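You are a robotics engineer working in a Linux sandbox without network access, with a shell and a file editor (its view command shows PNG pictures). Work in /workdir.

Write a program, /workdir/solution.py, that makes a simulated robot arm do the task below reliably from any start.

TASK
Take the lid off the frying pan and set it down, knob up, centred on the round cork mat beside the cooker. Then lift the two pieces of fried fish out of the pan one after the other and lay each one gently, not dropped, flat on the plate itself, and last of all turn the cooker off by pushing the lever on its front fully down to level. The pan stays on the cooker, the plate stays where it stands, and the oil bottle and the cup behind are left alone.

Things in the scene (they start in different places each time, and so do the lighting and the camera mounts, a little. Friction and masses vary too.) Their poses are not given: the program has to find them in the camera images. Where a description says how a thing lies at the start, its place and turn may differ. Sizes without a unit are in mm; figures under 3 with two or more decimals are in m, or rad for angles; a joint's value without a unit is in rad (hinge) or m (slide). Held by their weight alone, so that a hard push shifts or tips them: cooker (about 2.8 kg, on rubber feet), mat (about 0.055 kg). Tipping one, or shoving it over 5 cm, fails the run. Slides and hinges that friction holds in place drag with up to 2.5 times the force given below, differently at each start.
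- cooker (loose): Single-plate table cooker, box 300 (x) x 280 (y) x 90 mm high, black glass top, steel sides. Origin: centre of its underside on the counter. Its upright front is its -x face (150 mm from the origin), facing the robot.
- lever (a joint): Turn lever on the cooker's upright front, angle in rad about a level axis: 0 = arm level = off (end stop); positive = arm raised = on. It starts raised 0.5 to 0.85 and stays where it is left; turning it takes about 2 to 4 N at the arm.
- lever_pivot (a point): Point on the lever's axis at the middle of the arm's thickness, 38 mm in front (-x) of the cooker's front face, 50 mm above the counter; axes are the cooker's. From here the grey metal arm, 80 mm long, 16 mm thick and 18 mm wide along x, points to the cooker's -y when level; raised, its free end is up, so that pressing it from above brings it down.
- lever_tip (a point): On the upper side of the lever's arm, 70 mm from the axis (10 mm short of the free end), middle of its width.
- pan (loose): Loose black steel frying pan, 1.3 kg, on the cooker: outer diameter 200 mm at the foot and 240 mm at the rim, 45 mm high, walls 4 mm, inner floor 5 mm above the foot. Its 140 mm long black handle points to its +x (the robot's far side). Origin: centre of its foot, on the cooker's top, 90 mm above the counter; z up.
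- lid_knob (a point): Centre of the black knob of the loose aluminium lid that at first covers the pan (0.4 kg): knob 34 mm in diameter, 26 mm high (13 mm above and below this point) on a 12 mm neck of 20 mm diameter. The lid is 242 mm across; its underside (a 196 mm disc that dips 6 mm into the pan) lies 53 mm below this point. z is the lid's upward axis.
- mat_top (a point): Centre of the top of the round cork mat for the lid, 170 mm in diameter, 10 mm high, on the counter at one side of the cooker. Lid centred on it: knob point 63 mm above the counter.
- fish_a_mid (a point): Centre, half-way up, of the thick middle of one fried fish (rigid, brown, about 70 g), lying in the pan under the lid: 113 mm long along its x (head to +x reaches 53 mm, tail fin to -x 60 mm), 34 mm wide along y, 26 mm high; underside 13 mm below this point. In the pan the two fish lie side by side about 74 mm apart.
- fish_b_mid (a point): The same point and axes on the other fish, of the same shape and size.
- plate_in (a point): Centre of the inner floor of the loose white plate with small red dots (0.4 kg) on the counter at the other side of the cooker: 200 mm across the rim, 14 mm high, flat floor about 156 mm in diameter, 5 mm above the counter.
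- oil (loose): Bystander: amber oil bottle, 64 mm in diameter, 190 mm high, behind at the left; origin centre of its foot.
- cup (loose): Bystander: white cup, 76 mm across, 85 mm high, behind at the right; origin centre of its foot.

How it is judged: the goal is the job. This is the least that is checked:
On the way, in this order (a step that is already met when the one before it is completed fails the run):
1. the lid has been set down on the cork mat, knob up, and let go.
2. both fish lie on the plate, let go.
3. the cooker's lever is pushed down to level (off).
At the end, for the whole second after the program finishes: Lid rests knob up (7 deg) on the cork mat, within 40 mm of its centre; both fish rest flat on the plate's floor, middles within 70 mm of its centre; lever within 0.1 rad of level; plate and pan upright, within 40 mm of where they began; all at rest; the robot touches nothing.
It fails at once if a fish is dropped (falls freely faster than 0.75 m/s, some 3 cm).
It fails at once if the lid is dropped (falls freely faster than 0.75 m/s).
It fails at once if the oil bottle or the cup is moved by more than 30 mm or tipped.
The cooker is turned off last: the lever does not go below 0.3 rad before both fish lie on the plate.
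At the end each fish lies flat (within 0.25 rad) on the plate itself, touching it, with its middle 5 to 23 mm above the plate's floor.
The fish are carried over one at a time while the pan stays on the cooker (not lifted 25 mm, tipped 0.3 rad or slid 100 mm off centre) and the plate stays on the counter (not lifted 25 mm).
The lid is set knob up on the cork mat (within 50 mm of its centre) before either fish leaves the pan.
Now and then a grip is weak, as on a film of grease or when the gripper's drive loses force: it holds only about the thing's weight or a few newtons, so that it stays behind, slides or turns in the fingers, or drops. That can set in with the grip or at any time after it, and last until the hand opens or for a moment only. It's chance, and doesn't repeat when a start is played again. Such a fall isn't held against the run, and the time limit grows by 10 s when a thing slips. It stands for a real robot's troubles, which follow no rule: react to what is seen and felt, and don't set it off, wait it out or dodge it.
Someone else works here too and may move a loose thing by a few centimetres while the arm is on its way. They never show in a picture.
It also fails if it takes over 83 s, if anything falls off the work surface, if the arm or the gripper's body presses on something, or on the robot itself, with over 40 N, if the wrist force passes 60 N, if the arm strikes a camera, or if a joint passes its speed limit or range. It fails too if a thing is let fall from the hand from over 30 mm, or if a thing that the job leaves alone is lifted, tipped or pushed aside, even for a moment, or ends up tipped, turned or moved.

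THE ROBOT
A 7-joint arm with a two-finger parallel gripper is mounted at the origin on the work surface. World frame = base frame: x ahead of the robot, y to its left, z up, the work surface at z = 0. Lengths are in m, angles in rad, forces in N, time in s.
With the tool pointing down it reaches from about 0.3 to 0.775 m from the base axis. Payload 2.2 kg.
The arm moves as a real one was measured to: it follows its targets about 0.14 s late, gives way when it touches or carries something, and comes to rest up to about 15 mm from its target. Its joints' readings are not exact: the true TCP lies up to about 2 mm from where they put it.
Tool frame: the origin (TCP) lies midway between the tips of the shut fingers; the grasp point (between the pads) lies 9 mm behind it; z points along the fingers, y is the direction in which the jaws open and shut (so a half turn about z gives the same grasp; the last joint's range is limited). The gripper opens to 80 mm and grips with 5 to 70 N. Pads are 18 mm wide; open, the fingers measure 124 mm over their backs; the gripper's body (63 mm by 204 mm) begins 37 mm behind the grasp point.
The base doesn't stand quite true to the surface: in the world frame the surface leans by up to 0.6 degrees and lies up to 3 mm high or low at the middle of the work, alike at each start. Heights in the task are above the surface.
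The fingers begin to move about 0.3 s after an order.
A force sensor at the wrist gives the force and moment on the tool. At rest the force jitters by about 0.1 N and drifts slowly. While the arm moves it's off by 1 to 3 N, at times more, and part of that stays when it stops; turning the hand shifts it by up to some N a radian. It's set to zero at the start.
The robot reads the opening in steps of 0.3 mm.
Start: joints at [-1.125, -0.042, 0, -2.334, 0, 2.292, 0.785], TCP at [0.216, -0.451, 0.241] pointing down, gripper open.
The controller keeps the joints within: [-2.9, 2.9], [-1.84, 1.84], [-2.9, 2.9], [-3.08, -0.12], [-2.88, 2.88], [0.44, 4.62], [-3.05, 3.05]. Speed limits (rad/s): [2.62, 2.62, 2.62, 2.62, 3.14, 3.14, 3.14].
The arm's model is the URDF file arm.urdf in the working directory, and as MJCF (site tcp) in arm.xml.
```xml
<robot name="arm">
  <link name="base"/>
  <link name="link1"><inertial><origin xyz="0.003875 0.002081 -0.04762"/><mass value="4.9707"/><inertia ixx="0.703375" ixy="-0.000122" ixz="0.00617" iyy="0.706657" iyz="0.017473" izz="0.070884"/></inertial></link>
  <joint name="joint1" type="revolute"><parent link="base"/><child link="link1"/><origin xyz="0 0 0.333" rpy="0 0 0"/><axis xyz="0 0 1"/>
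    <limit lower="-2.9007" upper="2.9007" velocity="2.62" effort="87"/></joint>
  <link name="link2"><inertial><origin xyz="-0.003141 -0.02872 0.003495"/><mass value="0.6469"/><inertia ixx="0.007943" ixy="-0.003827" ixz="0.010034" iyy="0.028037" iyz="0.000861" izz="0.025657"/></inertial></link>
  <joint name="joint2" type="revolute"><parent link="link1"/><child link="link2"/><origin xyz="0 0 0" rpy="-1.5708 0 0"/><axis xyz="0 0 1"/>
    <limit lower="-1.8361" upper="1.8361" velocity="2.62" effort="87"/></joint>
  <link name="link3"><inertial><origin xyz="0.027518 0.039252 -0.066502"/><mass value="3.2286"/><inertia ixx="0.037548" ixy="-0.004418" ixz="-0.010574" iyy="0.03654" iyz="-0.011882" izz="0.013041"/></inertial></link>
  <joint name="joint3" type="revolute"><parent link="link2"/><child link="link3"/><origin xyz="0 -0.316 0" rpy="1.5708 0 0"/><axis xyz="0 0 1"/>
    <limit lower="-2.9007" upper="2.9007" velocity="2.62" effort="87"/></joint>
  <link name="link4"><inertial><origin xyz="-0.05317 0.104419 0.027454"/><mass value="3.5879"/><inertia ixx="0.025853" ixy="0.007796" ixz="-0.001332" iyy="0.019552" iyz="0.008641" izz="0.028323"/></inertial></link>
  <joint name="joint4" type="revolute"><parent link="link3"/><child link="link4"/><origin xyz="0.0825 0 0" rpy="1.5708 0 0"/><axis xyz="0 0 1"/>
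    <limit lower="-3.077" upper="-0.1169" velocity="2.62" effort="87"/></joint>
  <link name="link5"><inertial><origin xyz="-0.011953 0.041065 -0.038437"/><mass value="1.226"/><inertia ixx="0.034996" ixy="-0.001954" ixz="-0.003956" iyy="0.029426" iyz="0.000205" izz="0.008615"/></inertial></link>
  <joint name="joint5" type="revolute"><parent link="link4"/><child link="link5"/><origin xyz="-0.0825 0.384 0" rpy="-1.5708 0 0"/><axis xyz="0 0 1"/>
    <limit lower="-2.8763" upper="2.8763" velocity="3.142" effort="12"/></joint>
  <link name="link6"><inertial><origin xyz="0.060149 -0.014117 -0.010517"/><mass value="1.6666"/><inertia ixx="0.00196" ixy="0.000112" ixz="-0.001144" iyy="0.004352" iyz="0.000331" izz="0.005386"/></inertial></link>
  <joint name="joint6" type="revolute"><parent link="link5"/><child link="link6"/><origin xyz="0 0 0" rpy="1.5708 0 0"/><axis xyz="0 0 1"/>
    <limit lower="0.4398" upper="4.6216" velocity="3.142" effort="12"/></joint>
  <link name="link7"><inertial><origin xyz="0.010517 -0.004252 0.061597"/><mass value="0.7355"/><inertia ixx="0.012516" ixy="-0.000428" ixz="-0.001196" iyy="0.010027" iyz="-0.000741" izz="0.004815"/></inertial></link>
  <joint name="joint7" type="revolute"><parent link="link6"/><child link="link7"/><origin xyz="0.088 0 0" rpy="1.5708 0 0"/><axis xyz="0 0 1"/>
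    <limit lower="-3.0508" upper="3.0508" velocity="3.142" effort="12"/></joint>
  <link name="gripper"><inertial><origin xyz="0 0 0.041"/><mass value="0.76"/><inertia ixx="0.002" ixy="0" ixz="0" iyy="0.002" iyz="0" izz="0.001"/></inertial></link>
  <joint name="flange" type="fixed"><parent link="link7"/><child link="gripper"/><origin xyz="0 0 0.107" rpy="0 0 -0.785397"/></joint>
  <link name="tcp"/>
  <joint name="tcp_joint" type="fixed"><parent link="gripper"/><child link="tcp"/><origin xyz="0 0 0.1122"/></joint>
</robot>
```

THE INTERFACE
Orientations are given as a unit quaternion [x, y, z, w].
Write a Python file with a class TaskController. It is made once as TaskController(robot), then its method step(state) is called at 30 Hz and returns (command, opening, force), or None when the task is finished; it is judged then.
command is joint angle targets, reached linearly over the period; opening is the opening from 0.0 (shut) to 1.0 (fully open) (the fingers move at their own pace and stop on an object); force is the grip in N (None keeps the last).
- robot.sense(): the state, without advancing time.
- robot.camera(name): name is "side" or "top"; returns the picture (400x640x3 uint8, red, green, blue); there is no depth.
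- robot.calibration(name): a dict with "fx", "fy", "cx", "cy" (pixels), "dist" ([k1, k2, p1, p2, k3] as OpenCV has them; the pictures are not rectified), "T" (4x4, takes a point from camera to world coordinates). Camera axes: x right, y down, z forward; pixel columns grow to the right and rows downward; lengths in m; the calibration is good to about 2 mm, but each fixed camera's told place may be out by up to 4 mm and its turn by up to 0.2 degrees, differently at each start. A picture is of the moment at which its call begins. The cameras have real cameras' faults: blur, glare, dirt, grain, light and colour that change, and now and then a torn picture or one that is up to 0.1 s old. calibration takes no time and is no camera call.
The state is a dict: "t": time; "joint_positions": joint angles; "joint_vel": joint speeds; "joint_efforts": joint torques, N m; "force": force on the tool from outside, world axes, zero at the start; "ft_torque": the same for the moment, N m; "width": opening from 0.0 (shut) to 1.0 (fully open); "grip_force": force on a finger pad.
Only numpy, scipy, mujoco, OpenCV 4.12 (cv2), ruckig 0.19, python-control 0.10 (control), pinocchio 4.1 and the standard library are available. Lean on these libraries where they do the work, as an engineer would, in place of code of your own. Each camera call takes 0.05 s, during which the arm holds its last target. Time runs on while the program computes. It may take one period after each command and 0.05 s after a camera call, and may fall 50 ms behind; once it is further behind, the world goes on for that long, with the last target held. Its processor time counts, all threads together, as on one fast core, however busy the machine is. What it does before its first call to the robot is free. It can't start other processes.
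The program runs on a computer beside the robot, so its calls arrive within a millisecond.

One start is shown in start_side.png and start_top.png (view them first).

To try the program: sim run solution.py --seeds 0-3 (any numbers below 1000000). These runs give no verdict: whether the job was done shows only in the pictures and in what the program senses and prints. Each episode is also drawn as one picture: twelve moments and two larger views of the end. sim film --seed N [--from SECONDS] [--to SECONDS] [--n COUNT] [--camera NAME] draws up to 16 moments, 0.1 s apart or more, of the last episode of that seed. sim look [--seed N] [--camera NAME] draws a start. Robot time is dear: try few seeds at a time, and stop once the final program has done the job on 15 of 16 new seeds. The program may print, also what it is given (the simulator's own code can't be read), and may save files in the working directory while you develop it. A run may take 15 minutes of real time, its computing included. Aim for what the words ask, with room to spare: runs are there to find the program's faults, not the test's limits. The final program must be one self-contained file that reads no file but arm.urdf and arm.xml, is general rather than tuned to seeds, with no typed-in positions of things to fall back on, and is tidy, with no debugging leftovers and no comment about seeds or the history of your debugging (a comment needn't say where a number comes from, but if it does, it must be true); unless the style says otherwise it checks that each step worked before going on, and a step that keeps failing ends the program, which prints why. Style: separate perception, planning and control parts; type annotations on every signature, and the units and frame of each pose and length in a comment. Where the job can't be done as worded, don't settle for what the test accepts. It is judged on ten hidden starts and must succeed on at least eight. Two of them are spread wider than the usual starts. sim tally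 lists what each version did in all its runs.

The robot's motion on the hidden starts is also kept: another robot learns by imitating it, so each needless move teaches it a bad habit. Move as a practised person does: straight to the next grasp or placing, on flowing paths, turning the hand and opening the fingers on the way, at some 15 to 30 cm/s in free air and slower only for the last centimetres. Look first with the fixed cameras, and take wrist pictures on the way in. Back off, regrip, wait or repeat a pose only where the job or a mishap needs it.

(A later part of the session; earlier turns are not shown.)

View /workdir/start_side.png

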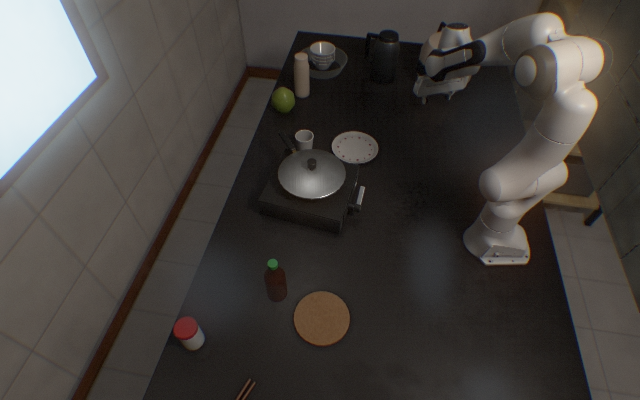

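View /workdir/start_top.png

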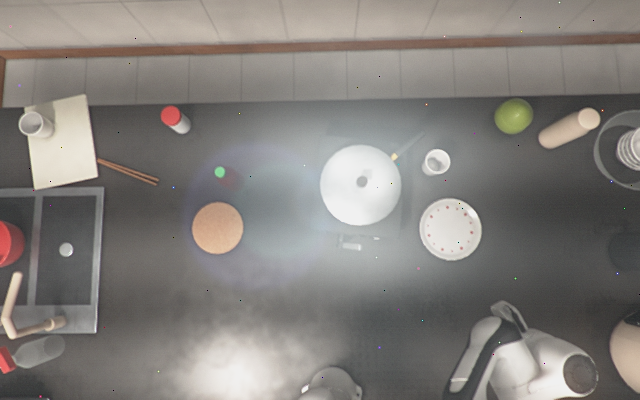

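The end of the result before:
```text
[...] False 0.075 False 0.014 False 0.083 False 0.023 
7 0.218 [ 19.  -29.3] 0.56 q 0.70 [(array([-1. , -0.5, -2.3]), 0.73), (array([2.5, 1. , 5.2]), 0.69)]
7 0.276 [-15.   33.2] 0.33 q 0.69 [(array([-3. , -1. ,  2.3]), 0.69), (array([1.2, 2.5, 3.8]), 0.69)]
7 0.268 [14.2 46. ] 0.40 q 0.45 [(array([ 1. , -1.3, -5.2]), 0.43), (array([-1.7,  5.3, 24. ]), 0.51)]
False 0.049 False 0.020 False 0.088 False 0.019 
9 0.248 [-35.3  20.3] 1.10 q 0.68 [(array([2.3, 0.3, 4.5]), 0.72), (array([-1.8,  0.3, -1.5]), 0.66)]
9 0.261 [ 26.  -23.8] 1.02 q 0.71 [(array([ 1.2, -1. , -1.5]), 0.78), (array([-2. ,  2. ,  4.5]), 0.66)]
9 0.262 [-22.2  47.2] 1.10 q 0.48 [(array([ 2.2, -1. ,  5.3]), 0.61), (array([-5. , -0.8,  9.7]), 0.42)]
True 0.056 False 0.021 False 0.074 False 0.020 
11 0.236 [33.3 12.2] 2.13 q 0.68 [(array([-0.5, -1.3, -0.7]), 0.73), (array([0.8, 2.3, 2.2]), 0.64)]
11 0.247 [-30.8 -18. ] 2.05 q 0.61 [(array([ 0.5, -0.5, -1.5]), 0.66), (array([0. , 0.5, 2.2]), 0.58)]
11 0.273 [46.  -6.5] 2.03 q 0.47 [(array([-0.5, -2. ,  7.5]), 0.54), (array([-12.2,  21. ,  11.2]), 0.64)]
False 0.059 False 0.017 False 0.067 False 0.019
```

```bash
cd /workdir; python - <<'E'
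import re
s=open('src/b_perception.py').read()
def rep(a,b):
    global s
    assert s.count(a)==1,a
    s=s.replace(a,b)
def between(a,b,new):
    global s
    i=s.index(a);j=s.index(b,i);s=s[:i]+new+s[j:]
between('class Camera:','    def onto_level','''class Camera:
    """A fixed camera. Its pixels are those of the picture with the lens distortion taken out."""

    def __init__(self, name: str, calibration: dict[str, Any]) -> None:
        self.name = name
        self.matrix = np.array([[calibration["fx"], 0, calibration["cx"]], [0, calibration["fy"], calibration["cy"]], [0, 0, 1]])
        self.rotation = np.array(calibration["T"])[:3, :3]  # camera to world
        self.origin = np.array(calibration["T"])[:3, 3]  # m, world
        self.undistort_maps = cv2.initUndistortRectifyMap(
            self.matrix, np.array(calibration["dist"], float), None, self.matrix, PICTURE_SIZE, cv2.CV_16SC2)

    def project(self, points: Array) -> Array:
        """Pixels of a 2-D array of points (m, world)."""
        projection = self.matrix @ self.rotation.T @ np.column_stack([np.eye(3), -self.origin])
        return cv2.perspectiveTransform(np.ascontiguousarray(points, np.float32), projection)

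''')
rep('CAMERAS = ("top", "side")\n','CAMERAS = ("top", "side")\nPICTURE_SIZE = (640, 400)  # pixels\n')
rep('np.ones((400, 640), np.uint8)','np.ones(PICTURE_SIZE[::-1], np.uint8)')
rep('np.clip(self.project(points), -2000','np.clip(self.project(points[None])[0], -2000')
rep('self.focal[0] /','self.matrix[0, 0] /')
rep('picture.astype(np.float32)','cv2.remap(picture, *camera.undistort_maps, cv2.INTER_LINEAR).astype(np.float32)')
between('def edge_directions','def search(','''def edge_directions(view: View, channel: str, grid: Array) -> Array:
    """Brightness gradient (x, y) over a level grid, scaled to a length of about 1 on any clear edge."""
    values, clear = view.sample(channel, grid)
    gradient = np.stack(np.gradient(cv2.GaussianBlur(values, (0, 0), 0.7)), axis=-1)
    size = np.hypot(gradient[..., 0], gradient[..., 1])
    return gradient * (clear / (size + 2 * np.median(size[::3, ::3]) + 0.1 * CHANNELS[channel][2]))[..., None]


def edge_votes(camera: Camera, directions: Array, outline: Outline, pose: Array, border: int) -> Array:
    """How well the outline, turned as at `pose`, lies on the edges at each grid cell but the outer `border` ones."""
    edge, to_world = outline.edges[camera.name], rotation_of(pose).T
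    points = camera.onto_level(pose[:3] + edge[:, :3] @ to_world, pose[2])
    inward = (camera.onto_level(pose[:3] + (edge[:, :3] - edge[:, 3:]) @ to_world, pose[2]) - points)[:, :2]
    inward /= np.linalg.norm(inward, axis=1, keepdims=True)
    cells = np.clip(np.round((points - pose[:3])[:, :2] / outline.grid_step), -border, border).astype(int) + border
    rows, columns = np.subtract(directions.shape[:2], 2 * border)
    return sum(cv2.transform(directions[i:i + rows, j:j + columns], way[None]) for (i, j), way in zip(cells, inward))


''')
between('    step = outline.grid_step','def away_from','''    step = outline.grid_step
    border = int(np.abs(outline.edges["top"][:, :3]).max() / step) + 6
    grid = level_grid(centre, np.add(half, border * step), centre[2], step)
    places = grid[border:-border, border:-border]
    directions = [edge_directions(view, outline.channel, grid) for view in views]
    peaks = []
    for turn in np.array(turns, float):
        votes = sum(edge_votes(view.camera, seen, outline, np.r_[centre[:3], turn], border)
                    for view, seen in zip(views, directions))
        if allowed is not None:
            votes = np.where(allowed if isinstance(allowed, np.ndarray) else allowed(places), votes, -np.inf)
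        cell = np.unravel_index(np.argmax(votes), votes.shape)
        peaks.append((votes[cell], np.r_[places[cell], turn]))
    return fit(views, outline, max(peaks, key=lambda peak: peak[0])[1])


''')
rep('''        if allowed is not None:
            votes = np.where(allowed if isinstance(allowed, np.ndarray) else allowed(places), votes, -np.inf)
        cell = np.unravel_index(np.argmax(votes), votes.shape)
''','''        cell = np.unravel_index(np.argmax(np.where(open_places, votes, -np.inf)), votes.shape)
''')
rep('    peaks = []\n','    open_places = allowed(places) if allowed else True\n    peaks = []\n')
rep('allowed: Callable[[Array, Array], Array] | None = None, free: Sequence[float] | None = None)','allowed: Callable[[Array], Array] | None = None)')
rep('allowed(points, turn) can','allowed(points) can')
rep('-> Callable[[Array, Array], Array]','-> Callable[[Array], Array]')
rep('lambda points, _:','lambda points:')
rep('def lies_there(points: Array, turn: Array,','def lies_there(points: Array,')
rep('(points, turn)\n','(points)\n')
between('    def under_the_pan','    lid = Thing','')
between('    turns = [(yaw, 0.0, -angle)','    bystanders = []','    lever = Thing(LEVER, required(find_lever(views, lid.pose), "lever"))\n')
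rep('def survey(','''def find_lever(views: Sequence[View], pan: Array) -> Sighting:
    """The raised lever of the cooker on whose middle a pan stands (m, world), for any turn of the cooker."""
    sightings = []
    for yaw in np.arange(-0.75, 0.76, 0.15):
        front = np.r_[pan[:2], PIVOT_HEIGHT] - PIVOT_AHEAD * heading(yaw)
        sightings.append(search(views, LEVER, front, (0.06, 0.08), [(yaw, 0, -0.55), (yaw, 0, -0.8)],
                                lambda points, yaw=yaw, front=front: np.abs((points - front) @ heading(yaw)) < 0.03))
    return max(sightings, key=lambda sighting: sighting.quality)


def survey(''')
between('        before = fit(','        if moved or','''        total, in_view = match(views, self.outline, self.pose[None])
        moved = level_distance(sighting.pose, self.pose) > 0.004 and total[0] < 0.85 * sighting.quality * in_view[0]
''')
rep('''    quality: float  # mean''','''    outline: Outline
    quality: float  # mean''')
rep('Sighting(pose, total','Sighting(pose, outline, total')
rep('self.quality >= GOOD_MATCH and','self.quality >= self.outline.least_match and')
rep('''entry is known
''','''entry is known
    least_match: float = 0.42  # Sighting.quality that counts as found
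''')
rep('GOOD_MATCH = 0.42  # least Sighting.quality that counts as found\n','')
rep('if sighting.quality > 0.6 * GOOD_MATCH:','if sighting.found:')
rep('0.06, 0, 0))','0.06, 0, 0), 0.55)')
rep('(0.002, 0.002, 0, 0.05, 0, 0.06))','(0.002, 0.002, 0, 0.05, 0, 0.06), 0.38)')
open('src/b_perception.py','w').write(s)
E
sed -i "s/im={c:np.median(d\[c\],0)/im={c:np.median(d[c],0).astype('u1')/" dev/t_survey.py; OMP_NUM_THREADS=1 python dev/t_survey.py;  OMP_NUM_THREADS=1 python -m cProfile -s tottime dev/t_survey.py | grep -A18 tottime
```

```text
0 0.25 [676.  -57.1] 0.80/0.68 [ 500.8 -424.2] 0.80/0.71 [393.1 344.9] 0.79/0.87 [483.9  -4.1] 0.77/0.87 [-12.5 -83.8] -29 [[746.0, 301.0, 0.84], [728.0, -316.0, 0.73]]
1 0.23 [682.5 113.5] 0.77/0.75 [ 571.4 -304.2] 0.85/0.77 [538.6 430.4] 0.84/0.86 [491.9 123.7] 0.58/0.84 [ 11.3 -87.5] -32 [[719.0, 386.0, 0.87], [723.0, -292.0, 0.72]]
2 0.48 [644.9  31.9] 0.83/0.77 [460.3 431.6] 0.81/0.86 [ 469.1 -432.5] 0.86/0.84 [454.3  75.7] 0.78/0.87 [ -5.6 -88.2] -33 [[736.0, 322.0, 0.84], [758.0, -291.0, 0.74]]
3 0.31 [617.1 -32.8] 0.78/0.72 [ 468.3 -371.4] 0.80/0.73 [376.9 418. ] 0.86/0.87 [437.5  21.3] 0.81/0.87 [-10.  -70.2] -36 [[702.0, 313.0, 0.86], [715.0, -302.0, 0.73]]
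4 0.33 [628.  -35.6] 0.82/0.75 [526.6 388.6] 0.82/0.82 [ 411.4 -271. ] 0.85/0.81 [450.9  49.7] 0.66/0.80 [-23.1 -52. ] -42 [[693.0, 336.0, 0.85], [744.0, -306.0, 0.75]]
5 0.37 [631.8 100.9] 0.76/0.76 [ 493.8 -299.5] 0.85/0.74 [444.5 447.3] 0.69/0.86 [450.4 140.7] 0.79/0.84 [ -5.  -71.8] -31 [[716.0, 345.0, 0.87], [723.0, -322.0, 0.71]]
6 0.36 [ 657.1 -132.4] 0.82/0.72 [ 467.1 -482. ] 0.81/0.73 [432.8 452.4] 0.87/0.86 [463.  -72.5] 0.68/0.80 [-12.5 -77.8] -35 [[677.0, 323.0, 0.87], [742.0, -384.0, 0.77]]
7 0.38 [656.4 -21.9] 0.83/0.80 [ 388.3 -420. ] 0.81/0.77 [492.4 322.6] 0.87/0.87 [475.7  40.5] 0.73/0.86 [-18.1 -83.8] -29 [[752.0, 362.0, 0.86], [714.0, -375.0, 0.74]]
8 0.32 [691.2  -1.1] 0.81/0.74 [598.3 335.6] 0.79/0.75 [ 375.9 -413.5] 0.84/0.77 [494.7  42.1] 0.69/0.75 [ -3.1 -64.2] -37 [[770.0, 351.0, 0.81], [735.0, -352.0, 0.74]]
9 0.41 [655.1  33.9] 0.76/0.70 [398.6 407.4] 0.56/0.86 [ 476.6 -433.4] 0.83/0.82 [461.6  19.7] 0.75/0.86 [ 19.4 -64.2] -23 [[749.0, 332.0, 0.83], [721.0, -338.0, 0.66]]
10 0.36 [676.1 -64.8] 0.82/0.59 [472.1 375.2] 0.82/0.85 [ 389.1 -449.4] 0.86/0.78 [488.5  -5.4] 0.75/0.83 [ -8.1 -75.5] -44 [[726.0, 335.0, 0.8], [736.0, -283.0, 0.75]]
11 0.35 [ 632.4 -122. ] 0.79/0.72 [ 361.6 -443.6] 0.48/0.75 [420.6 261.6] 0.81/0.86 [474.  -23.7] 0.50/0.80 [-43.7 -72.5] -22 [[732.0, 299.0, 0.83], [667.0, -369.0, 0.7]]
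12 0.30 [679.2  48.9] 0.84/0.72 [ 499.8 -362.9] 0.76/0.76 [595.1 352.8] 0.86/0.83 [489.5 100.6] 0.74/0.73 [ -0.6 -51.2] -51 [[762.0, 318.0, 0.83], [752.0, -280.0, 0.72]]
13 0.31 [633.4 -49.5] 0.72/0.71 [477.6 323.5] 0.77/0.84 [ 472.3 -417.4] 0.81/0.83 [456.4   6. ] 0.73/0.86 [-18.7 -84.5] -22 [[742.0, 289.0, 0.81], [706.0, -356.0, 0.72]]
14 0.27 [625.5 -93.6] 0.76/0.68 [ 372.8 -431.7] 0.84/0.78 [554.  441.4] 0.85/0.86 [437.6 -32.6] 0.42/0.72 [-11.9 -98.8] -38 [[710.0, 327.0, 0.8], [686.0, -328.0, 0.75]]
15 0.26 [630.5   1.5] 0.77/0.68 [ 519.1 -405.8] 0.82/0.75 [363.2 430.9] 0.86/0.85 [438.5  43.5] 0.41/0.76 [  0.6 -85.2] -43 [[739.0, 362.0, 0.8], [678.0, -324.0, 0.57]]
2 0.036 [30.  25.7] 2.27 q 0.72 [(array([ 0.5, -1. , -3. ]), 0.72), (array([-1. ,  1. ,  3.8]), 0.73)]
2 0.029 [-22.5 -26.8] 2.10 q 0.70 [(array([ 0.2, -1.3, -1.5]), 0.69), (array([-0.5,  2. ,  2.2]), 0.72)]
2 0.031 [12.5 50.5] 2.09 q 0.44 [(array([  3. ,   2.5, -17.3]), 0.51), (array([-0.5, -6.3, 20.3]), 0.48)]
False 0.014 False 0.010 False 0.015 False 0.008 
7 0.034 [ 19.2 -29.3] 0.55 q 0.70 [(array([-1.5, -0.8, -1.5]), 0.73), (array([2. , 0.8, 4.5]), 0.69)]
7 0.027 [-14.8  33. ] 0.34 q 0.69 [(array([-3. , -1. ,  1.5]), 0.69), (array([0.8, 2.2, 2.2]), 0.69)]
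7 0.030 [ -9.  -46.5] 0.52 q 0.45 [(array([ 0. , -1.3,  5.2]), 0.44), (array([  0.,   2., -24.]), 0.5)]
False 0.015 False 0.010 False 0.016 False 0.009 
9 0.020 [-35.3  20.3] 1.10 q 0.68 [(array([2.3, 0.3, 4.5]), 0.72), (array([-1.8,  0.3, -1.5]), 0.66)]
9 0.020 [ 25.5 -24.2] 1.03 q 0.71 [(array([ 2. , -0.3, -3. ]), 0.78), (array([-1.7,  2.7,  3.7]), 0.66)]
9 0.017 [-22.   47.5] 1.11 q 0.48 [(array([ 2.2, -1.3,  6. ]), 0.61), (array([-5.5, -0.8,  9. ]), 0.42)]
True 0.011 False 0.006 False 0.011 False 0.006 
11 0.020 [33.5 12. ] 2.13 q 0.68 [(array([-0.5, -1.3, -0.7]), 0.73), (array([0.8, 2. , 0.8]), 0.64)]
11 0.018 [-30.2 -18.3] 2.05 q 0.61 [(array([ 0.2, -0.8, -1.5]), 0.66), (array([0. , 1. , 2.2]), 0.58)]
11 0.019 [46. -6.] 2.03 q 0.47 [(array([-0.2, -2.5,  8.3]), 0.54), (array([-12.,  20.,  12.]), 0.64)]
False 0.009 False 0.007 False 0.010 False 0.007 
   ncalls  tottime  percall  cumtime  percall filename:lineno(function)
    38792    1.726    0.000    1.726    0.000 {transform}
    44228    1.014    0.000    1.014    0.000 {remap}
      824    0.964    0.001    0.964    0.001 {method 'partition' of 'numpy.ndarray' objects}
     6386    0.885    0.000    3.607    0.001 <string>:233(match)
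     7874    0.837    0.000    0.927    0.000 <string>:69(rotation_of)
    25566    0.470    0.000    0.470    0.000 {method 'reduce' of 'numpy.ufunc' objects}
    22114    0.304    0.000    0.304    0.000 {perspectiveTransform}
    22114    0.290    0.000    1.143    0.000 <string>:114(project)
 2220/756    0.259    0.000    2.535    0.003 {built-in method builtins.sum}
      680    0.245    0.000    1.309    0.002 <string>:263(edge_directions)
    22318    0.244    0.000    0.695    0.000 _methods.py:117(_mean)
      824    0.219    0.000    0.219    0.000 {GaussianBlur}
     1567    0.194    0.000    0.194    0.000 {method 'astype' of 'numpy.ndarray' objects}
    40112    0.185    0.000    1.846    0.000 <string>:279(<genexpr>)
    22114    0.154    0.000    0.201    0.000 _shape_base_impl.py:628(column_stack)
      712    0.152    0.000    3.844    0.005 <string>:248(fit)
    22114    0.134    0.000    0.134    0.000 {built-in method numpy.ascontiguousarray}
      680    0.130    0.000    0.154    0.000 _function_base_impl.py:994(gradient)
```

```bash
cd /workdir; cat > src/c_planning.py <<'E'


# ---------------------------------------------------------------------------------------------------------------
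# Planning: where the hand should go, and routes that keep it and its load clear of everything
# ---------------------------------------------------------------------------------------------------------------

FREE_SPEED = 0.27  # m/s
LIFT_SPEED = 0.18  # m/s
REACH_SPEED = 0.07  # m/s, into a grasp
TOUCH_SPEED = 0.022  # m/s, onto something
TURN_SPEED = 1.3  # rad/s
SIDE_ROOM = 0.018  # m kept beside obstacles
HEAD_ROOM = 0.027  # m kept above them
WRIST_RANGE = (-2.0, 2.4)  # rad: the hand's yaw less the bearing of its place
FISH_GRASP_RISE = 0.006  # m, TCP above a fish's underside
PRESS_RADIUS = 0.062  # m from the pivot
FINGERTIP = 0.008  # m, thickness of one


@dataclass(frozen=True)
class Obstacle:
    """An upright box with rounded corners."""

    pose: Array  # only x, y and yaw count
    half: tuple[float, float]  # m along its own x and y, without the rounding
    radius: float  # m
    top: float  # m

    def distance(self, points: Array) -> Array:
        """Level distance (m) of points (m, world) from its side."""
        offset = points - self.pose[:3]
        local = np.stack([offset @ heading(self.pose[3]), offset @ heading(self.pose[3] + np.pi / 2)], axis=-1)
        beyond = np.abs(local) - self.half
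        return np.linalg.norm(np.maximum(beyond, 0), axis=-1) + np.minimum(beyond.max(axis=-1), 0) - self.radius


def fish_obstacle(pose: Array) -> Obstacle:
    """A fish lying at a pose."""
    return Obstacle(pose, (FISH_HALF_LENGTH - FISH_WIDTH / 2, 0.0), FISH_WIDTH / 2, pose[2] + FISH_HEIGHT / 2)


def obstacles_in(scene: Scene, held: Thing | None) -> list[Obstacle]:
    """All that stands in the way, save the thing in the hand."""
    round_things = [(scene.pan.pose, PAN_RADIUS, PAN_TOP), (scene.plate.pose, PLATE_RADIUS, PLATE_TOP), *scene.bystanders]
    if held is not scene.lid:
        lid = scene.lid.pose
        round_things += [(lid, LID_RADIUS, lid[2] + 0.012), (lid, KNOB_WIDTH / 2, lid[2] + KNOB_RISE + 0.013)]
    lever = scene.lever.pose
    arm_middle = make_pose(lever[:3] - 0.035 * heading(lever[3] + np.pi / 2), lever[3])
    return [Obstacle(scene.cooker, COOKER_HALF, 0.0, COOKER_TOP),
            Obstacle(arm_middle, (0.0, 0.04), 0.012, PIVOT_HEIGHT + 0.008 - LEVER_LENGTH * np.sin(lever[5])),
            *(Obstacle(make_pose(place[:3]), (0.0, 0.0), radius, top) for place, radius, top in round_things),
            *(fish_obstacle(fish.pose) for fish in scene.fish if fish is not held)]


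def hand_parts(opening: float, load: Outline | None = None) -> Array:
    """The hand and its load as upright cylinders: rows of x, y, underside (m, from the TCP) and radius (m)."""
    parts = [(0.0, y, PALM_RISE, 0.035) for y in np.linspace(-0.072, 0.072, 5)]
    parts += [(0.0, side * (opening / 2 + 0.008), 0.0, 0.01) for side in (-1, 1)]
    if load is LID:
        parts.append((0.0, 0.0, PAD_RISE - KNOB_RISE - LID_RIM, LID_RADIUS))
    if load is FISH:
        parts += [(x, 0.0, -FISH_GRASP_RISE, FISH_WIDTH / 2) for x in np.linspace(-0.045, 0.045, 5)]
    return np.array(parts)


def part_gaps(poses: Array, parts: Array, obstacles: Sequence[Obstacle]) -> tuple[Array, Array]:
    """Level gaps (m) by pose, part and obstacle, and the TCP heights (m) at which the part meets the obstacle's top."""
    offsets = parts[:, :3] @ rotation_of(poses).transpose(0, 2, 1)
    gaps = np.stack([obstacle.distance(poses[:, None, :3] + offsets) - parts[:, 3] for obstacle in obstacles], axis=-1)
    return gaps, np.array([obstacle.top for obstacle in obstacles]) - offsets[..., 2:]


def room_at(poses: Array, parts: Array, obstacles: Sequence[Obstacle]) -> Array:
    """For each hand pose, the least level gap (m) between a part and an obstacle that reaches up to that part."""
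    gaps, heights = part_gaps(poses, parts, obstacles)
    return np.where(heights > poses[:, 2, None, None], gaps, np.inf).min(axis=(1, 2))


def upper_hull(heights: Array) -> Array:
    """The lowest profile without dips that is nowhere below evenly spaced heights (m)."""
    index = np.arange(len(heights))
    hull = heights.copy()
    for first in index[:-2]:
        slope = ((heights[first + 1:] - hull[first]) / (index[first + 1:] - first)).max()
        hull[first + 1] = hull[first] + slope
    return hull


def plan_route(start: Array, goal: Array, parts: Array, obstacles: Sequence[Obstacle], rise: float,
               end_speed: float) -> Array:
    """Rows of pose and speed (m/s): up by at least `rise` (m), across in a low arc, and down along the tool axis."""
    axis = rotation_of(goal)[:, 2]
    above, near = goal + np.r_[0.035 * axis, 0, 0, 0], goal + np.r_[0.012 * axis, 0, 0, 0]
    span = float(level_distance(start, above))
    along = np.linspace(0.0, 1.0, 25)
    arch = 4 * along * (1 - along)
    sideways = np.cross(UP, above[:3] - start[:3]) / max(span, 1e-6)
    candidates = []
    for bow in (0.0, -0.06, 0.06, -0.12, 0.12, -0.2, 0.2):
        path = start + np.outer(along, above - start)
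        path[:, :3] += bow * span * np.outer(arch, sideways)
        path[:, 3:] = start[3:] + np.outer(np.minimum(along / 0.85, 1.0), goal[3:] - start[3:])
        path[:, 2] += rise * (1 - along) + 0.05 * span * arch
        gaps, heights = part_gaps(path, parts, obstacles)
        lowest = np.where(gaps < SIDE_ROOM, heights + HEAD_ROOM, 0.0).max(axis=(1, 2))
        if span < 0.012 and not rise:
            lowest[:], path[:, 2] = 0.0, max(start[2], near[2])
        path[:, 2] = upper_hull(np.maximum(path[:, 2], lowest))
        length = np.linalg.norm(np.diff(np.vstack([start, path, goal])[:, :3], axis=0), axis=1).sum()
        too_near_base = max(0.0, 0.3 - np.linalg.norm(path[:, :2], axis=1).min())
        candidates.append((length + 0.3 * abs(bow) * span + 3 * too_near_base, path))
    path = min(candidates, key=lambda candidate: candidate[0])[1]
    speeds = np.r_[LIFT_SPEED, np.full(len(path) - 1, FREE_SPEED), LIFT_SPEED, end_speed]
    return np.column_stack([np.vstack([path, near, goal]), speeds])


def reachable_yaw(yaw: float, place: Array, near: float) -> float:
    """Of the yaws (rad) that differ from `yaw` by half turns, the one nearest `near` that the wrist reaches at a place."""
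    options = yaw + np.pi * np.arange(-4, 5)
    wrist = options - np.arctan2(place[1], place[0])
    options = options[(wrist > WRIST_RANGE[0]) & (wrist < WRIST_RANGE[1])]
    return float(options[np.argmin(np.abs(options - near))])


def knob_grasp(lid: Array, yaw: float) -> Array:
    """Hand pose, at a yaw (rad), that takes the knob of a lid with this pose."""
    axis = rotation_of(lid)[:, 2]
    pitch = np.arctan2(axis @ heading(yaw), axis[2])
    roll = -np.arcsin(axis @ heading(yaw + np.pi / 2))
    return make_pose(lid[:3] + (KNOB_RISE - PAD_RISE) * axis, yaw, pitch, roll)


def lid_placing(scene: Scene, yaw: float) -> Array:
    """Hand pose, at a yaw (rad), that sets the lid on the mat's centre, or as near it as leaves the neighbours alone."""
    places = level_grid(scene.mat.pose, (0.016, 0.016), MAT_TOP + LID_RIM + KNOB_RISE - PAD_RISE, 0.004).reshape(-1, 3)
    poses = np.column_stack([places, np.tile([yaw, 0, 0], (len(places), 1))])
    room = room_at(poses, hand_parts(KNOB_WIDTH, LID), obstacles_in(scene, scene.lid))
    return poses[np.argmin(level_distance(poses, scene.mat.pose) + 3 * np.maximum(0.01 - room, 0))]


def fish_grasp(fish: Array, near_yaw: float) -> Array:
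    """Hand pose that takes a fish with this pose across its middle, with a yaw near `near_yaw` (rad)."""
    return make_pose(fish[:3] + (FISH_GRASP_RISE - FISH_HEIGHT / 2) * UP, reachable_yaw(fish[3], fish, near_yaw))


def fish_opening(scene: Scene, fish: Thing) -> float:
    """Opening (m) that leaves the fingers about as much room to the fish as to what lies beside it."""
    gaps = [fish_obstacle(other.pose).distance(fish.pose[:3]) for other in scene.fish if other is not fish]
    if scene.ground(fish.pose) == PAN_FLOOR:
        gaps.append(PAN_FLOOR_RADIUS + 0.004 - level_distance(fish.pose, scene.pan.pose))
    return float(np.clip(FISH_WIDTH / 2 + min(gaps, default=1.0) - 2 * FINGERTIP, 0.044, 0.066))


def served(scene: Scene, fish: Thing) -> bool:
    """Whether a fish lies on the plate's floor from end to end."""
    ends = fish.pose[:3] + np.outer((-0.05, 0.05), heading(fish.pose[3]))
    return bool(fish.pose[2] < PLATE_FLOOR + FISH_HEIGHT and level_distance(ends, scene.plate.pose).max() < PLATE_FLOOR_RADIUS)


def fish_placing(scene: Scene, fish: Thing, near: Array) -> Array:
    """Hand pose, close to the pose `near`, that lays the held fish on one half of the plate with room all round."""
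    centre = np.r_[scene.plate.pose[:2], PLATE_FLOOR + FISH_GRASP_RISE]
    yaws, asides = (grid.ravel() for grid in np.meshgrid(np.arange(0, np.pi, 0.06), (-0.043, -0.038, -0.033, 0.033, 0.038, 0.043)))
    places = centre + asides[:, None] * heading(yaws + np.pi / 2)
    poses = np.array([make_pose(place, reachable_yaw(yaw, centre, near[3])) for place, yaw in zip(places, yaws)])
    obstacles = [obstacle for obstacle in obstacles_in(scene, fish) if obstacle.top > PLATE_TOP]
    tall = [obstacle for obstacle in obstacles if obstacle.top > PALM_RISE]
    parts = hand_parts(FISH_WIDTH + 0.012, FISH)
    other_half = np.column_stack([2 * centre - places, poses[:, 3:]])
    room_now, room_for_next = room_at(poses, parts, obstacles), room_at(other_half, parts, tall)
    cost = 30 * np.maximum(0.01 - room_now, 0) + 6 * np.maximum(0.025 - room_at(poses, parts, tall), 0)
    if not any(served(scene, other) for other in scene.fish if other is not fish):
        cost += 6 * np.maximum(0.025 - room_for_next, 0) - 0.4 * level_distance(poses, scene.pan.pose)
    cost += 0.04 * np.abs(poses[:, 3] - near[3]) + 0.2 * level_distance(poses, near) + 6 * np.abs(asides)
    return poses[np.argmin(cost)]


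def lever_contact(lever: Array, angle: float, near_yaw: float) -> Array:
    """Hand pose at which the shut fingers rest on the lever (pivot pose `lever`) when it stands at an angle (rad)."""
    arm = rotation_of(make_pose(lever[:3], lever[3], 0.0, -angle))
    contact = lever[:3] + arm @ [0.0, -PRESS_RADIUS, LEVER_HALF_THICKNESS]
    return make_pose(contact + FINGERTIP * heading(lever[3] + np.pi / 2), reachable_yaw(lever[3], lever, near_yaw))


def lever_route(lever: Array, start_angle: float, near_yaw: float) -> Array:
    """Rows of pose and speed (m/s) that follow the lever from an angle (rad) to level, then straight on down."""
    rows = [np.r_[lever_contact(lever, angle, near_yaw), REACH_SPEED if angle > 0.15 else TOUCH_SPEED]
            for angle in np.linspace(start_angle, 0.0, 12)]
    return np.array([*rows, rows[-1] - np.r_[0.022 * UP, 0, 0, 0, 0]])


def lookout_poses(hand: Array) -> list[Array]:
    """Poses, nearest the hand's first, in which the arm may be out of the cameras' way."""
    bearings = np.arctan2(hand[1], hand[0]) + np.array([-0.25, 0.25, -0.45, 0.45, -0.7, 0.7, -1.0, 1.0])
    return [make_pose(0.46 * heading(bearing) + 0.2 * UP, reachable_yaw(hand[3], heading(bearing), hand[3]))
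            for bearing in bearings if abs(bearing) < 1.2]
E
python - <<'E'
s=open('src/d_control.py').read()
def rep(a,b):
    global s
    assert s.count(a)==1,a
    s=s.replace(a,b)
def between(a,b,new):
    global s
    i=s.index(a);j=s.index(b,i);s=s[:i]+new+s[j:]
rep('wanted = hand_rotation(pose)','wanted = rotation_of(pose) @ POINTING_DOWN')
rep('- 0.04  # rad\n','- 0.04  # rad\nPOINTING_DOWN = np.diag([1.0, -1.0, -1.0])  # tool to world with all pose angles zero\n')
between('    def outline(','class Reference','''    def pose(self, q: Array) -> Array:
        """The hand's pose."""
        tcp, rotation = self.forward(q)
        return np.r_[tcp, Rotation.from_matrix(rotation @ POINTING_DOWN).as_euler("ZYX")]

    def blockers(self, q: Array, opening: float, load: Outline | None) -> list[Blocker]:
        """What the arm, the fingers (opening in m) and their load hide from the cameras."""
        tcp, rotation = self.forward(q)
        length, jaw, back = rotation[:, 0], rotation[:, 1], -rotation[:, 2]
        joints = self.data.xpos[[1, 2, 3, 4, 5, 7]].copy()
        parts = [(joints[i:i + 2], radius) for i, radius in enumerate((0.08, 0.11, 0.11, 0.11, 0.065))]
        parts.append((np.array([joints[-1], tcp + 0.14 * back]), 0.055))
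        parts.append((tcp + np.array([y * jaw + z * back for y in (-0.075, 0.075) for z in (0.07, 0.09)]), 0.035))
        for side in (-jaw, jaw):
            parts.append((tcp + (opening / 2 + 0.009) * side + np.outer((0.008, 0.05), back), 0.015))
        if load is LID:
            parts.append((LID.points("top", make_pose(tcp + (PAD_RISE - KNOB_RISE) * back)), 0.003))
        if load is FISH:
            parts.append((tcp + np.outer((-0.045, 0.045), length), 0.024))
        return parts


''')
rep('''state: State, integrate: bool) -> Array:
        """Joint targets (rad) for a pose that is due at a time (s) and lies `step` (s) further along its route."""''',
'''state: State, load: float, integrate: bool) -> Array:
        """Joint targets (rad) for a pose due at a time (s), `step` (s) further along its route, carrying a load (N)."""''')
rep('self.FRICTION_BIAS)\n','self.FRICTION_BIAS + load * jac[2])\n')
s+='''

class Arm:
    """The arm and gripper as the task sees them: routes and finger orders go in, what is felt comes out."""

    def __init__(self, kinematics: Kinematics, state: State) -> None:
        self.kinematics = kinematics
        self.state = state
        self.reference = Reference(kinematics.pose(state["joint_positions"]))
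        self.servo = Servo(kinematics, state["joint_positions"], state["t"])
        self.opening = FULL_OPENING  # m, ordered
        self.grip = 20.0  # N, ordered
        self.load = 0.0  # N
        self.touching = False
        self.pause_next = False  # a picture will be taken after the next command
        self.due = state["t"]  # s, when the last command's pose was to be reached
        self.past: deque[State] = deque([state], maxlen=30)

    def observe(self, state: State) -> None:
        self.state = state
        self.past.append(state)

    def command(self, now: float) -> tuple[Array, float, float]:
        """The next period's command at a time (s). Before a picture it leads by half the pause, to keep the pace even."""
        due = now + PERIOD + (0.025 if self.pause_next else 0.0)
        step = float(np.clip(due - self.due, PERIOD, 2.5 * PERIOD))
        self.due, self.pause_next = due, False
        self.reference.advance(step)
        target = self.servo.command(self.reference.pose, due, step, self.state, self.load, not self.touching)
        return target, self.opening / FULL_OPENING, self.grip

    def follow(self, route: Array) -> None:
        """Set out on a route: rows of pose and speed (m/s)."""
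        self.touching = False
        self.reference.follow(route)

    def brake(self) -> None:
        """Give up the route and come smoothly to rest."""
        self.reference.follow(np.empty((0, 7)))

    def stop_on_contact(self) -> None:
        """Stop at once, and press no harder."""
        self.touching = True
        self.reference.stop_at(self.reference.pose)

    @property
    def time(self) -> float:
        return self.state["t"]

    @property
    def tcp(self) -> Array:
        """Measured TCP position (m, world)."""
        return self.kinematics.forward(self.state["joint_positions"])[0]

    @property
    def width(self) -> float:
        """Measured opening (m)."""
        return self.state["width"] * FULL_OPENING

    @property
    def resting(self) -> bool:
        """Whether the reference has all but reached the end of its route."""
        return self.reference.at_end and np.abs(self.reference.pose - self.reference.lead).max() < 0.0005

    def usual_lift(self) -> float:
        """Upward force (N) on the hand over the last second."""
        return float(np.median([state["force"][2] for state in self.past]))

    def lasting_lift(self) -> float:
        """Upward force (N) on the hand that has lasted two readings."""
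        return float(min(self.past[-1]["force"][2], self.past[-2]["force"][2]))

    def blockers(self, load: Outline | None) -> list[Blocker]:
        """What the arm hides in a picture taken now, which may be 0.1 s old."""
        now, before = (self.kinematics.blockers(state["joint_positions"], self.width, load)
                       for state in (self.state, self.past[max(len(self.past) - 3, 0)]))
        return [(np.vstack([a, b]), radius) for (a, radius), (b, _) in zip(now, before)]
'''
open('src/d_control.py','w').write(s)
E
cat > src/e_task.py <<'E'


# ---------------------------------------------------------------------------------------------------------------
# The task: each step is a generator that yields once a period and returns how it went
# ---------------------------------------------------------------------------------------------------------------

Steps = Generator[None, None, Any]

TRIES = 4
LID_GRIP = 45.0  # N
FISH_GRIP = 20.0  # N
LID_WEIGHT = 3.8  # N
SET_DOWN_FORCE = 3.0  # N
BUMP_FORCE = 9.0  # N
END_STOP_FORCE = 17.0  # N, well above the lever's drag


class Mishap(Exception):
    """Something went wrong that another try may put right."""


class TaskController:
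    """Runs the job, one period for each call of step."""

    def __init__(self, robot: Any) -> None:
        cv2.setNumThreads(1)
        kinematics = Kinematics()
        self.robot = robot
        self.cameras = [Camera(name, robot.calibration(name)) for name in CAMERAS]
        self.arm = Arm(kinematics, robot.sense())
        self.scene: Scene
        self.held: Thing | None = None
        self.held_width = 0.0  # m
        self.job = self.run()

    def step(self, state: State) -> tuple[Array, float, float] | None:
        self.arm.observe(state)
        try:
            next(self.job)
        except StopIteration:
            return None
        except StepFailed as failure:
            print(f"Stopped at {self.arm.time:.1f} s: {failure}")
            return None
        return self.arm.command(self.robot.sense()["t"])

    def run(self) -> Steps:
        yield from self.attempt("find everything", self.look_over_scene)
        yield from self.attempt("set the lid on the mat", self.move_lid)
        yield from self.attempt("serve the fish and turn the cooker off", self.serve_and_turn_off, 2 * TRIES)

    def attempt(self, aim: str, action: Callable[[], Steps], tries: int = TRIES) -> Steps:
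        """Repeat an action until it ends without a mishap."""
        for _ in range(tries):
            try:
                return (yield from action())
            except Mishap as mishap:
                print(f"{self.arm.time:.1f} s: {mishap}")
                reason = mishap
                yield from self.recover()
        raise StepFailed(f"could not {aim} in {tries} tries: {reason}")

    # ----- Looking

    @property
    def load(self) -> Outline | None:
        return self.held.outline if self.held else None

    def look(self) -> list[View]:
        """Views from both cameras with the arm at rest: the median of three pictures, against grain and tears."""
        views = []
        for camera in self.cameras:
            a, b, c = (self.robot.camera(camera.name) for _ in range(3))
            median = np.maximum(np.minimum(a, b), np.minimum(np.maximum(a, b), c))
            views.append(View(camera, median, self.arm.blockers(self.load)))
        return views

    def shares_in_view(self, thing: Thing, blockers: Sequence[Blocker]) -> Array:
        """How much of a thing's outline each camera sees."""
        return np.array([camera.share_in_view(thing.outline.points(camera.name, thing.pose), blockers)
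                         for camera in self.cameras])

    def track(self, thing: Thing, views: Sequence[View]) -> bool:
        """Update a thing from views. True if it has moved."""
        neighbours = [fish.pose for fish in self.scene.fish if thing.outline is FISH and fish not in (thing, self.held)]
        before = thing.pose
        moved = thing.track(views, neighbours)
        if moved and thing is self.scene.lid and level_distance(before, self.scene.pan.pose) < 0.01:
            self.scene.pan.pose[:2] = thing.pose[:2]
        return moved

    def glance(self, target: Thing, others: Sequence[Thing]) -> Steps:
        """One picture on the move, from the camera with the better view. True if the target has moved."""
        blockers = self.arm.blockers(self.load)
        wanted = [(target, ENOUGH_IN_VIEW + 0.05)] + [(thing, 0.7) for thing in others if not thing.confirmed]
        shares = np.array([self.shares_in_view(thing, blockers) for thing, _ in wanted])
        useful = shares >= np.array([[least] for _, least in wanted])
        if not useful.any():
            return False
        self.arm.pause_next = True
        yield
        best = int(np.argmax((shares * useful).sum(axis=0) + 2 * shares[0] + 0.3 * (np.arange(2) != self.last_camera)))
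        self.last_camera = best
        blockers = self.arm.blockers(self.load)
        view = View(self.cameras[best], self.robot.camera(CAMERAS[best]), blockers)
        moved = [self.track(thing, [view]) and thing is target for (thing, _), seen in zip(wanted, useful[:, best]) if seen]
        return any(moved)

    def clear_view_of(self, thing: Thing) -> Steps:
        """Move aside, if need be, until the cameras see a thing's place well."""
        def seen_from(q: Array) -> float:
            return self.shares_in_view(thing, self.arm.kinematics.blockers(q, self.arm.width, None)).sum()

        q = self.arm.state["joint_positions"]
        if seen_from(q) < 1.3:
            poses = lookout_poses(self.arm.reference.lead)
            inverse = self.arm.kinematics.inverse
            seen = [min(seen_from(inverse(pose, inverse(pose, q))), 1.7) for pose in poses]
            yield from self.travel(lambda: poses[int(np.argmax(seen))], LIFT_SPEED)
            yield from self.settle()

    def look_over_scene(self) -> Steps:
        self.scene = survey(self.look())
        self.last_camera = 0
        yield

    # ----- Moving

    def feel(self, usual: float, limit: float) -> bool:
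        """Watch the grip. True, with the arm stopped, if the upward force is `limit` (N) above its usual value (N)."""
        if self.held and self.arm.width < self.held_width - 0.011:
            raise Mishap("lost hold of the " + ("lid" if self.held is self.scene.lid else "fish"))
        if self.arm.lasting_lift() - usual > limit or self.arm.state["force"][2] - usual > 2 * limit + BUMP_FORCE:
            self.arm.stop_on_contact()
            return True
        return False

    def travel(self, goal: Callable[[], Array], end_speed: float, target: Thing | None = None,
               others: Sequence[Thing] = (), opening: float | None = None) -> Steps:
        """Go to the hand pose goal(), which is asked anew whenever the target is seen to move.

        Other things are looked for on the way, and the fingers take an opening (m) once they are clear. Returns,
        while the hand is still moving in, True, or False if it met something first.
        """
        arm = self.arm

        def set_out(rise: float) -> None:
            parts = hand_parts(max(arm.width, opening or 0.0), self.load)
            arm.follow(plan_route(arm.reference.lead, goal(), parts, obstacles_in(self.scene, self.held), rise, end_speed))

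        start, usual = arm.tcp, arm.usual_lift()
        set_out(0.035 if start[2] < 0.19 else 0.0)
        next_glance = arm.time + 0.6
        while not arm.reference.at_end:
            yield
            to_go = np.linalg.norm(arm.tcp - arm.reference.route[-1, :3])
            under_way = np.linalg.norm(arm.tcp - start) > 0.025 or to_go < 0.025
            if opening is not None and under_way:
                arm.opening = opening
            if to_go > 0.03:
                usual = arm.usual_lift()
            if self.feel(usual, BUMP_FORCE if under_way else np.inf):
                return False
            if target and arm.time >= next_glance and to_go > 0.035:
                next_glance = arm.time + (0.7 if to_go > 0.33 else 0.3)
                if (yield from self.glance(target, others)):
                    set_out(0.0)
                    next_glance = arm.time + 0.15
        return True

    def settle(self) -> Steps:
        while not self.arm.resting:
            yield

    def recover(self) -> Steps:
        """After a mishap: stop, and let go of whatever is no longer properly held."""
        self.arm.brake()
        if self.held:
            self.held.pose = np.r_[self.arm.tcp[:2], self.held.pose[2:]]
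            self.held.pose[2] = self.scene.ground(self.held.pose) + FISH_HEIGHT / 2
            self.held.confirmed = False
        self.held, self.arm.load = None, 0.0
        self.arm.opening = max(self.arm.width, 0.05)
        yield from self.settle()
        while self.arm.width < self.arm.opening - 0.008:
            yield

    def pick(self, thing: Thing, grasp: Callable[[], Array], opening: float, grip: float,
             others: Sequence[Thing] = ()) -> Steps:
        """Reach for a thing with an opening (m) and close on it with a grip (N)."""
        arm = self.arm
        arrived = yield from self.travel(grasp, REACH_SPEED, thing, others, opening)
        usual, goal = arm.usual_lift(), grasp()
        while arrived and np.linalg.norm(arm.tcp - goal[:3]) > 0.012:
            yield
            arrived = not self.feel(usual, BUMP_FORCE) and not arm.resting
        if np.linalg.norm(arm.tcp - goal[:3]) > 0.012:
            thing.confirmed = False
            raise Mishap("the fingers met something short of the grasp")
        arm.opening, arm.grip = 0.0, grip
        ordered = arm.time
        while arm.time < ordered + 0.45 or abs(arm.past[-3]["width"] - arm.state["width"]) > 0.005:
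            yield
            if not arm.touching:
                self.feel(usual, BUMP_FORCE)
            arm.touching |= arm.state["grip_force"] > 2.0
        self.held, self.held_width = thing, arm.width
        if not 0.022 < arm.width < 0.04:
            raise Mishap(f"the fingers closed to {1000 * arm.width:.0f} mm, which is no proper grasp")

    def place(self, placing: Callable[[], Array], support: Thing, opening: float) -> Steps:
        """Carry the held thing to a support, lower it until it rests, and order the fingers to an opening (m)."""
        arm = self.arm
        free = yield from self.travel(lambda: placing() + np.r_[0.011 * UP, 0, 0, 0], LIFT_SPEED, support)
        goal, usual = placing(), arm.usual_lift()
        if free:
            arm.follow(np.r_[goal - np.r_[0.012 * UP, 0, 0, 0], TOUCH_SPEED][None])
        while free and not arm.resting:
            yield
            free = not self.feel(usual, SET_DOWN_FORCE if arm.tcp[2] < goal[2] + 0.006 else BUMP_FORCE)
        if free or np.linalg.norm(arm.tcp - goal[:3]) > 0.045:
            raise StepFailed("the load does not come to rest where its support should be")
        arm.load, arm.opening = 0.0, opening

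    def let_go(self, pose: Array) -> Steps:
        """Wait for the opening fingers to part from the held thing, which is then believed to have a pose."""
        self.held.pose, self.held.confirmed = pose, False
        self.held = None
        ordered = self.arm.time
        while self.arm.width < self.held_width + 0.004:
            if self.arm.time > ordered + 2.0:
                raise StepFailed("the fingers do not open")
            yield

    # ----- The job

    def lid_on_mat(self) -> bool:
        lid = self.scene.lid.pose
        return (level_distance(lid, self.scene.mat.pose) < 0.03 and abs(lid[2] - MAT_TOP - LID_RIM) < 0.012
                and np.abs(lid[4:]).max() < 0.1)

    def move_lid(self) -> Steps:
        scene, lid = self.scene, self.scene.lid
        if not lid.confirmed:
            yield from self.clear_view_of(lid)
            views = self.look()
            lid.pose, lid.confirmed = required(find_lid(views, lid.pose), "lid"), True
            self.track(scene.mat, views)
        yaw = np.arctan2(lid.pose[1], lid.pose[0])
        yield from self.pick(lid, lambda: knob_grasp(lid.pose, yaw), 0.07, LID_GRIP)
        self.arm.load = LID_WEIGHT
        yield from self.place(lambda: lid_placing(scene, yaw), scene.mat, 0.06)
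        self.find_both_fish(self.look())
        yield from self.let_go(make_pose([*self.arm.tcp[:2], MAT_TOP + LID_RIM]))

    def find_both_fish(self, views: Sequence[View]) -> None:
        scene = self.scene
        self.track(scene.pan, views)
        scene.fish = []
        for _ in range(2):
            sighting = find_fish(views, scene, scene.pan.pose, 0.08, [fish.pose for fish in scene.fish])
            scene.fish.append(Thing(FISH, sighting.pose, sighting.found))

    def find_again(self, fish: Thing) -> Steps:
        yield from self.clear_view_of(fish)
        views = self.look()
        self.track(self.scene.plate, views)
        others = [other.pose for other in self.scene.fish if other is not fish and other.confirmed]
        sighting = find_fish(views, self.scene, fish.pose, 0.2, others)
        if not sighting.found:
            raise Mishap("cannot see one of the fish")
        fish.pose, fish.confirmed = sighting.pose, True

    def move_fish(self, fish: Thing) -> Steps:
        scene, arm = self.scene, self.arm
        start_yaw = arm.reference.lead[3]
        yield from self.pick(fish, lambda: fish_grasp(fish.pose, start_yaw), fish_opening(scene, fish), FISH_GRIP,
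                             [scene.lid, *(other for other in scene.fish if other is not fish)])
        chosen = fish_placing(scene, fish, arm.reference.lead)
        plate = scene.plate.pose.copy()

        def placing() -> Array:
            nonlocal chosen, plate
            shift = np.r_[scene.plate.pose[:2] - plate[:2], 0, 0, 0, 0]
            if shift.any():
                for other in scene.fish:
                    if other is not fish and level_distance(other.pose, plate) < PLATE_RADIUS:
                        other.pose = other.pose + shift
                chosen, plate = fish_placing(scene, fish, chosen + shift), scene.plate.pose.copy()
            return chosen

        yield from self.place(placing, scene.plate, self.held_width + 0.012)
        views = self.look()
        for thing in (scene.pan, scene.lever, *(other for other in scene.fish if other is not fish)):
            self.track(thing, views)
        yield from self.let_go(make_pose([*arm.tcp[:2], PLATE_FLOOR + FISH_HEIGHT / 2], chosen[3]))

    def serve_and_turn_off(self) -> Steps:
        scene = self.scene
        for fish in scene.fish:
            if not fish.confirmed:
                yield from self.find_again(fish)
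        while waiting := [fish for fish in scene.fish if not served(scene, fish)]:
            yield from self.move_fish(min(waiting, key=lambda fish: level_distance(fish.pose, self.arm.tcp)))
        yield from self.turn_off()

    def turn_off(self) -> Steps:
        scene, arm, lever = self.scene, self.arm, self.scene.lever
        yaw = arm.reference.lead[3]
        start_angle = min(0.3 - lever.pose[5], 1.0)
        arm.grip = 40.0
        arrived = yield from self.travel(lambda: lever_contact(lever.pose, start_angle, yaw), 0.12, lever, scene.fish, 0.0)
        if not all(fish.confirmed and served(scene, fish) for fish in scene.fish):
            raise Mishap("the fish are not both seen on the plate")
        usual = arm.usual_lift()
        arm.follow(lever_route(lever.pose, start_angle, yaw))
        stopped = False
        while not stopped and not arm.resting:
            yield
            stopped = self.feel(usual, END_STOP_FORCE)
        above_level = arm.tcp[2] - PIVOT_HEIGHT - LEVER_HALF_THICKNESS
        print("lever", arrived, stopped, above_level, arm.lasting_lift() - usual)
        arm.follow(np.r_[arm.reference.lead + np.r_[0.06 * UP, 0, 0, 0], LIFT_SPEED][None])
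        yield from self.settle()
E
cat > src/z_log.py <<'E'


import pickle as _pk, time as _tm
_TC=TaskController
class _Rob:
    def __init__(s,r): s.r=r; s.pics=[]; s.own=None
    def sense(s): return s.r.sense()
    def calibration(s,n): return s.r.calibration(n)
    def camera(s,n):
        st=s.r.sense(); im=s.r.camera(n); s.pics.append((st['t'],n,im,st['joint_positions'],st['width'],None if s.own.held is None else ('lid' if s.own.load is LID else 'fish'))); return im
_NAMES={id(LID):'lid',id(MAT):'mat',id(PLATE):'plate',id(PAN):'pan',id(FISH):'fish',id(LEVER):'lever',id(CUP):'cup',id(BOTTLE):'oil'}
_EV=[];_NOW=[0.];_search=search
def search(views,outline,centre,*a,**k):
    r=_search(views,outline,centre,*a,**k); _EV.append((_NOW[0],_NAMES.get(id(outline)),'+'.join(v.camera.name for v in views),np.array(centre[:3]),r.pose.copy(),r.quality,r.in_view)); return r
class TaskController(_TC):
    def __init__(s,r):
        s.rb=_Rob(r); s.rb.own=s; super().__init__(s.rb); s.log=[]
    def track(s,th,views):
        b=th.pose.copy(); m=super().track(th,views)
        if m: print('  %.1f %s moved'%(s.arm.time,_NAMES[id(th.outline)]),((th.pose-b)[:2]*1e3).round(1),'+'.join(v.camera.name for v in views),'q %.2f v %.2f'%_EV[-1][-2:])
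        return m
    def step(s,st):
        _NOW[0]=st['t']
        try: c=super().step(st)
        except Exception:
            import traceback; print(traceback.format_exc()); c=None
        s.log.append((st,c,s.arm.reference.pose,s.arm.due))
        if c is None:
            cal={n:s.rb.calibration(n) for n in CAMERAS}; n=int(cal['top']['T'][0,3]*1e7%1e5)
            for k in CAMERAS: s.rb.camera(k)
            sc=getattr(s,'scene',None)
            if sc: print('id',n,'t %.1f'%st['t'],'lid-mat',((sc.lid.pose-sc.mat.pose)[:2]*1e3).round(1),sc.lid.confirmed,'fish',[(((f.pose-sc.plate.pose)[:2]*1e3).round().tolist(),f.confirmed) for f in sc.fish])
            _pk.dump(dict(log=s.log,pics=s.rb.pics,cal=cal,ev=_EV),open('data/run%d.pkl'%n,'wb'))
        return c
E
cat > build.sh <<'E'
cd /workdir; cat src/[a-e]_*.py > solution.py; cat solution.py src/z_log.py > dev/logged.py
E
sh build.sh; sim run dev/logged.py --seeds 2,7
```

```text
seed 2: ran (30.07 s, 0.65 s of it while the program computed)
  peaks (forces smoothed over 0.04 s; joint_speed as a share of its limit): {'wrist_N': 19.71, 'joint_speed': 0.3}; upsets: ['mat was moved 19 mm at 6.1 s']
  printed:
      6.4 mat moved [17.  -7.5] side q 0.86 v 0.27
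      25.7 fish moved [3.2 4. ] top q 0.75 v 1.00
    lever True True -0.0025125799081886294 17.50531590258347
    id 84342 t 28.6 lid-mat [-1.  -1.3] True fish [([-22.0, -16.0], True), ([35.0, 23.0], True)]
seed 7: ran (28.02 s, 0.53 s of it while the program computed)
  peaks (forces smoothed over 0.04 s; joint_speed as a share of its limit): {'wrist_N': 20.14, 'joint_speed': 0.26}
  printed:
    lever True True -0.0027855004573413486 17.898675710061266
    id 77138 t 26.5 lid-mat [1.8 5.2] True fish [([-17.0, 27.0], True), ([13.0, -37.0], True)]
seed 2 drawn, picture: /workdir/pics/film_25_2.png
seed 7 drawn, picture: /workdir/pics/film_25_7.png
2 run
```

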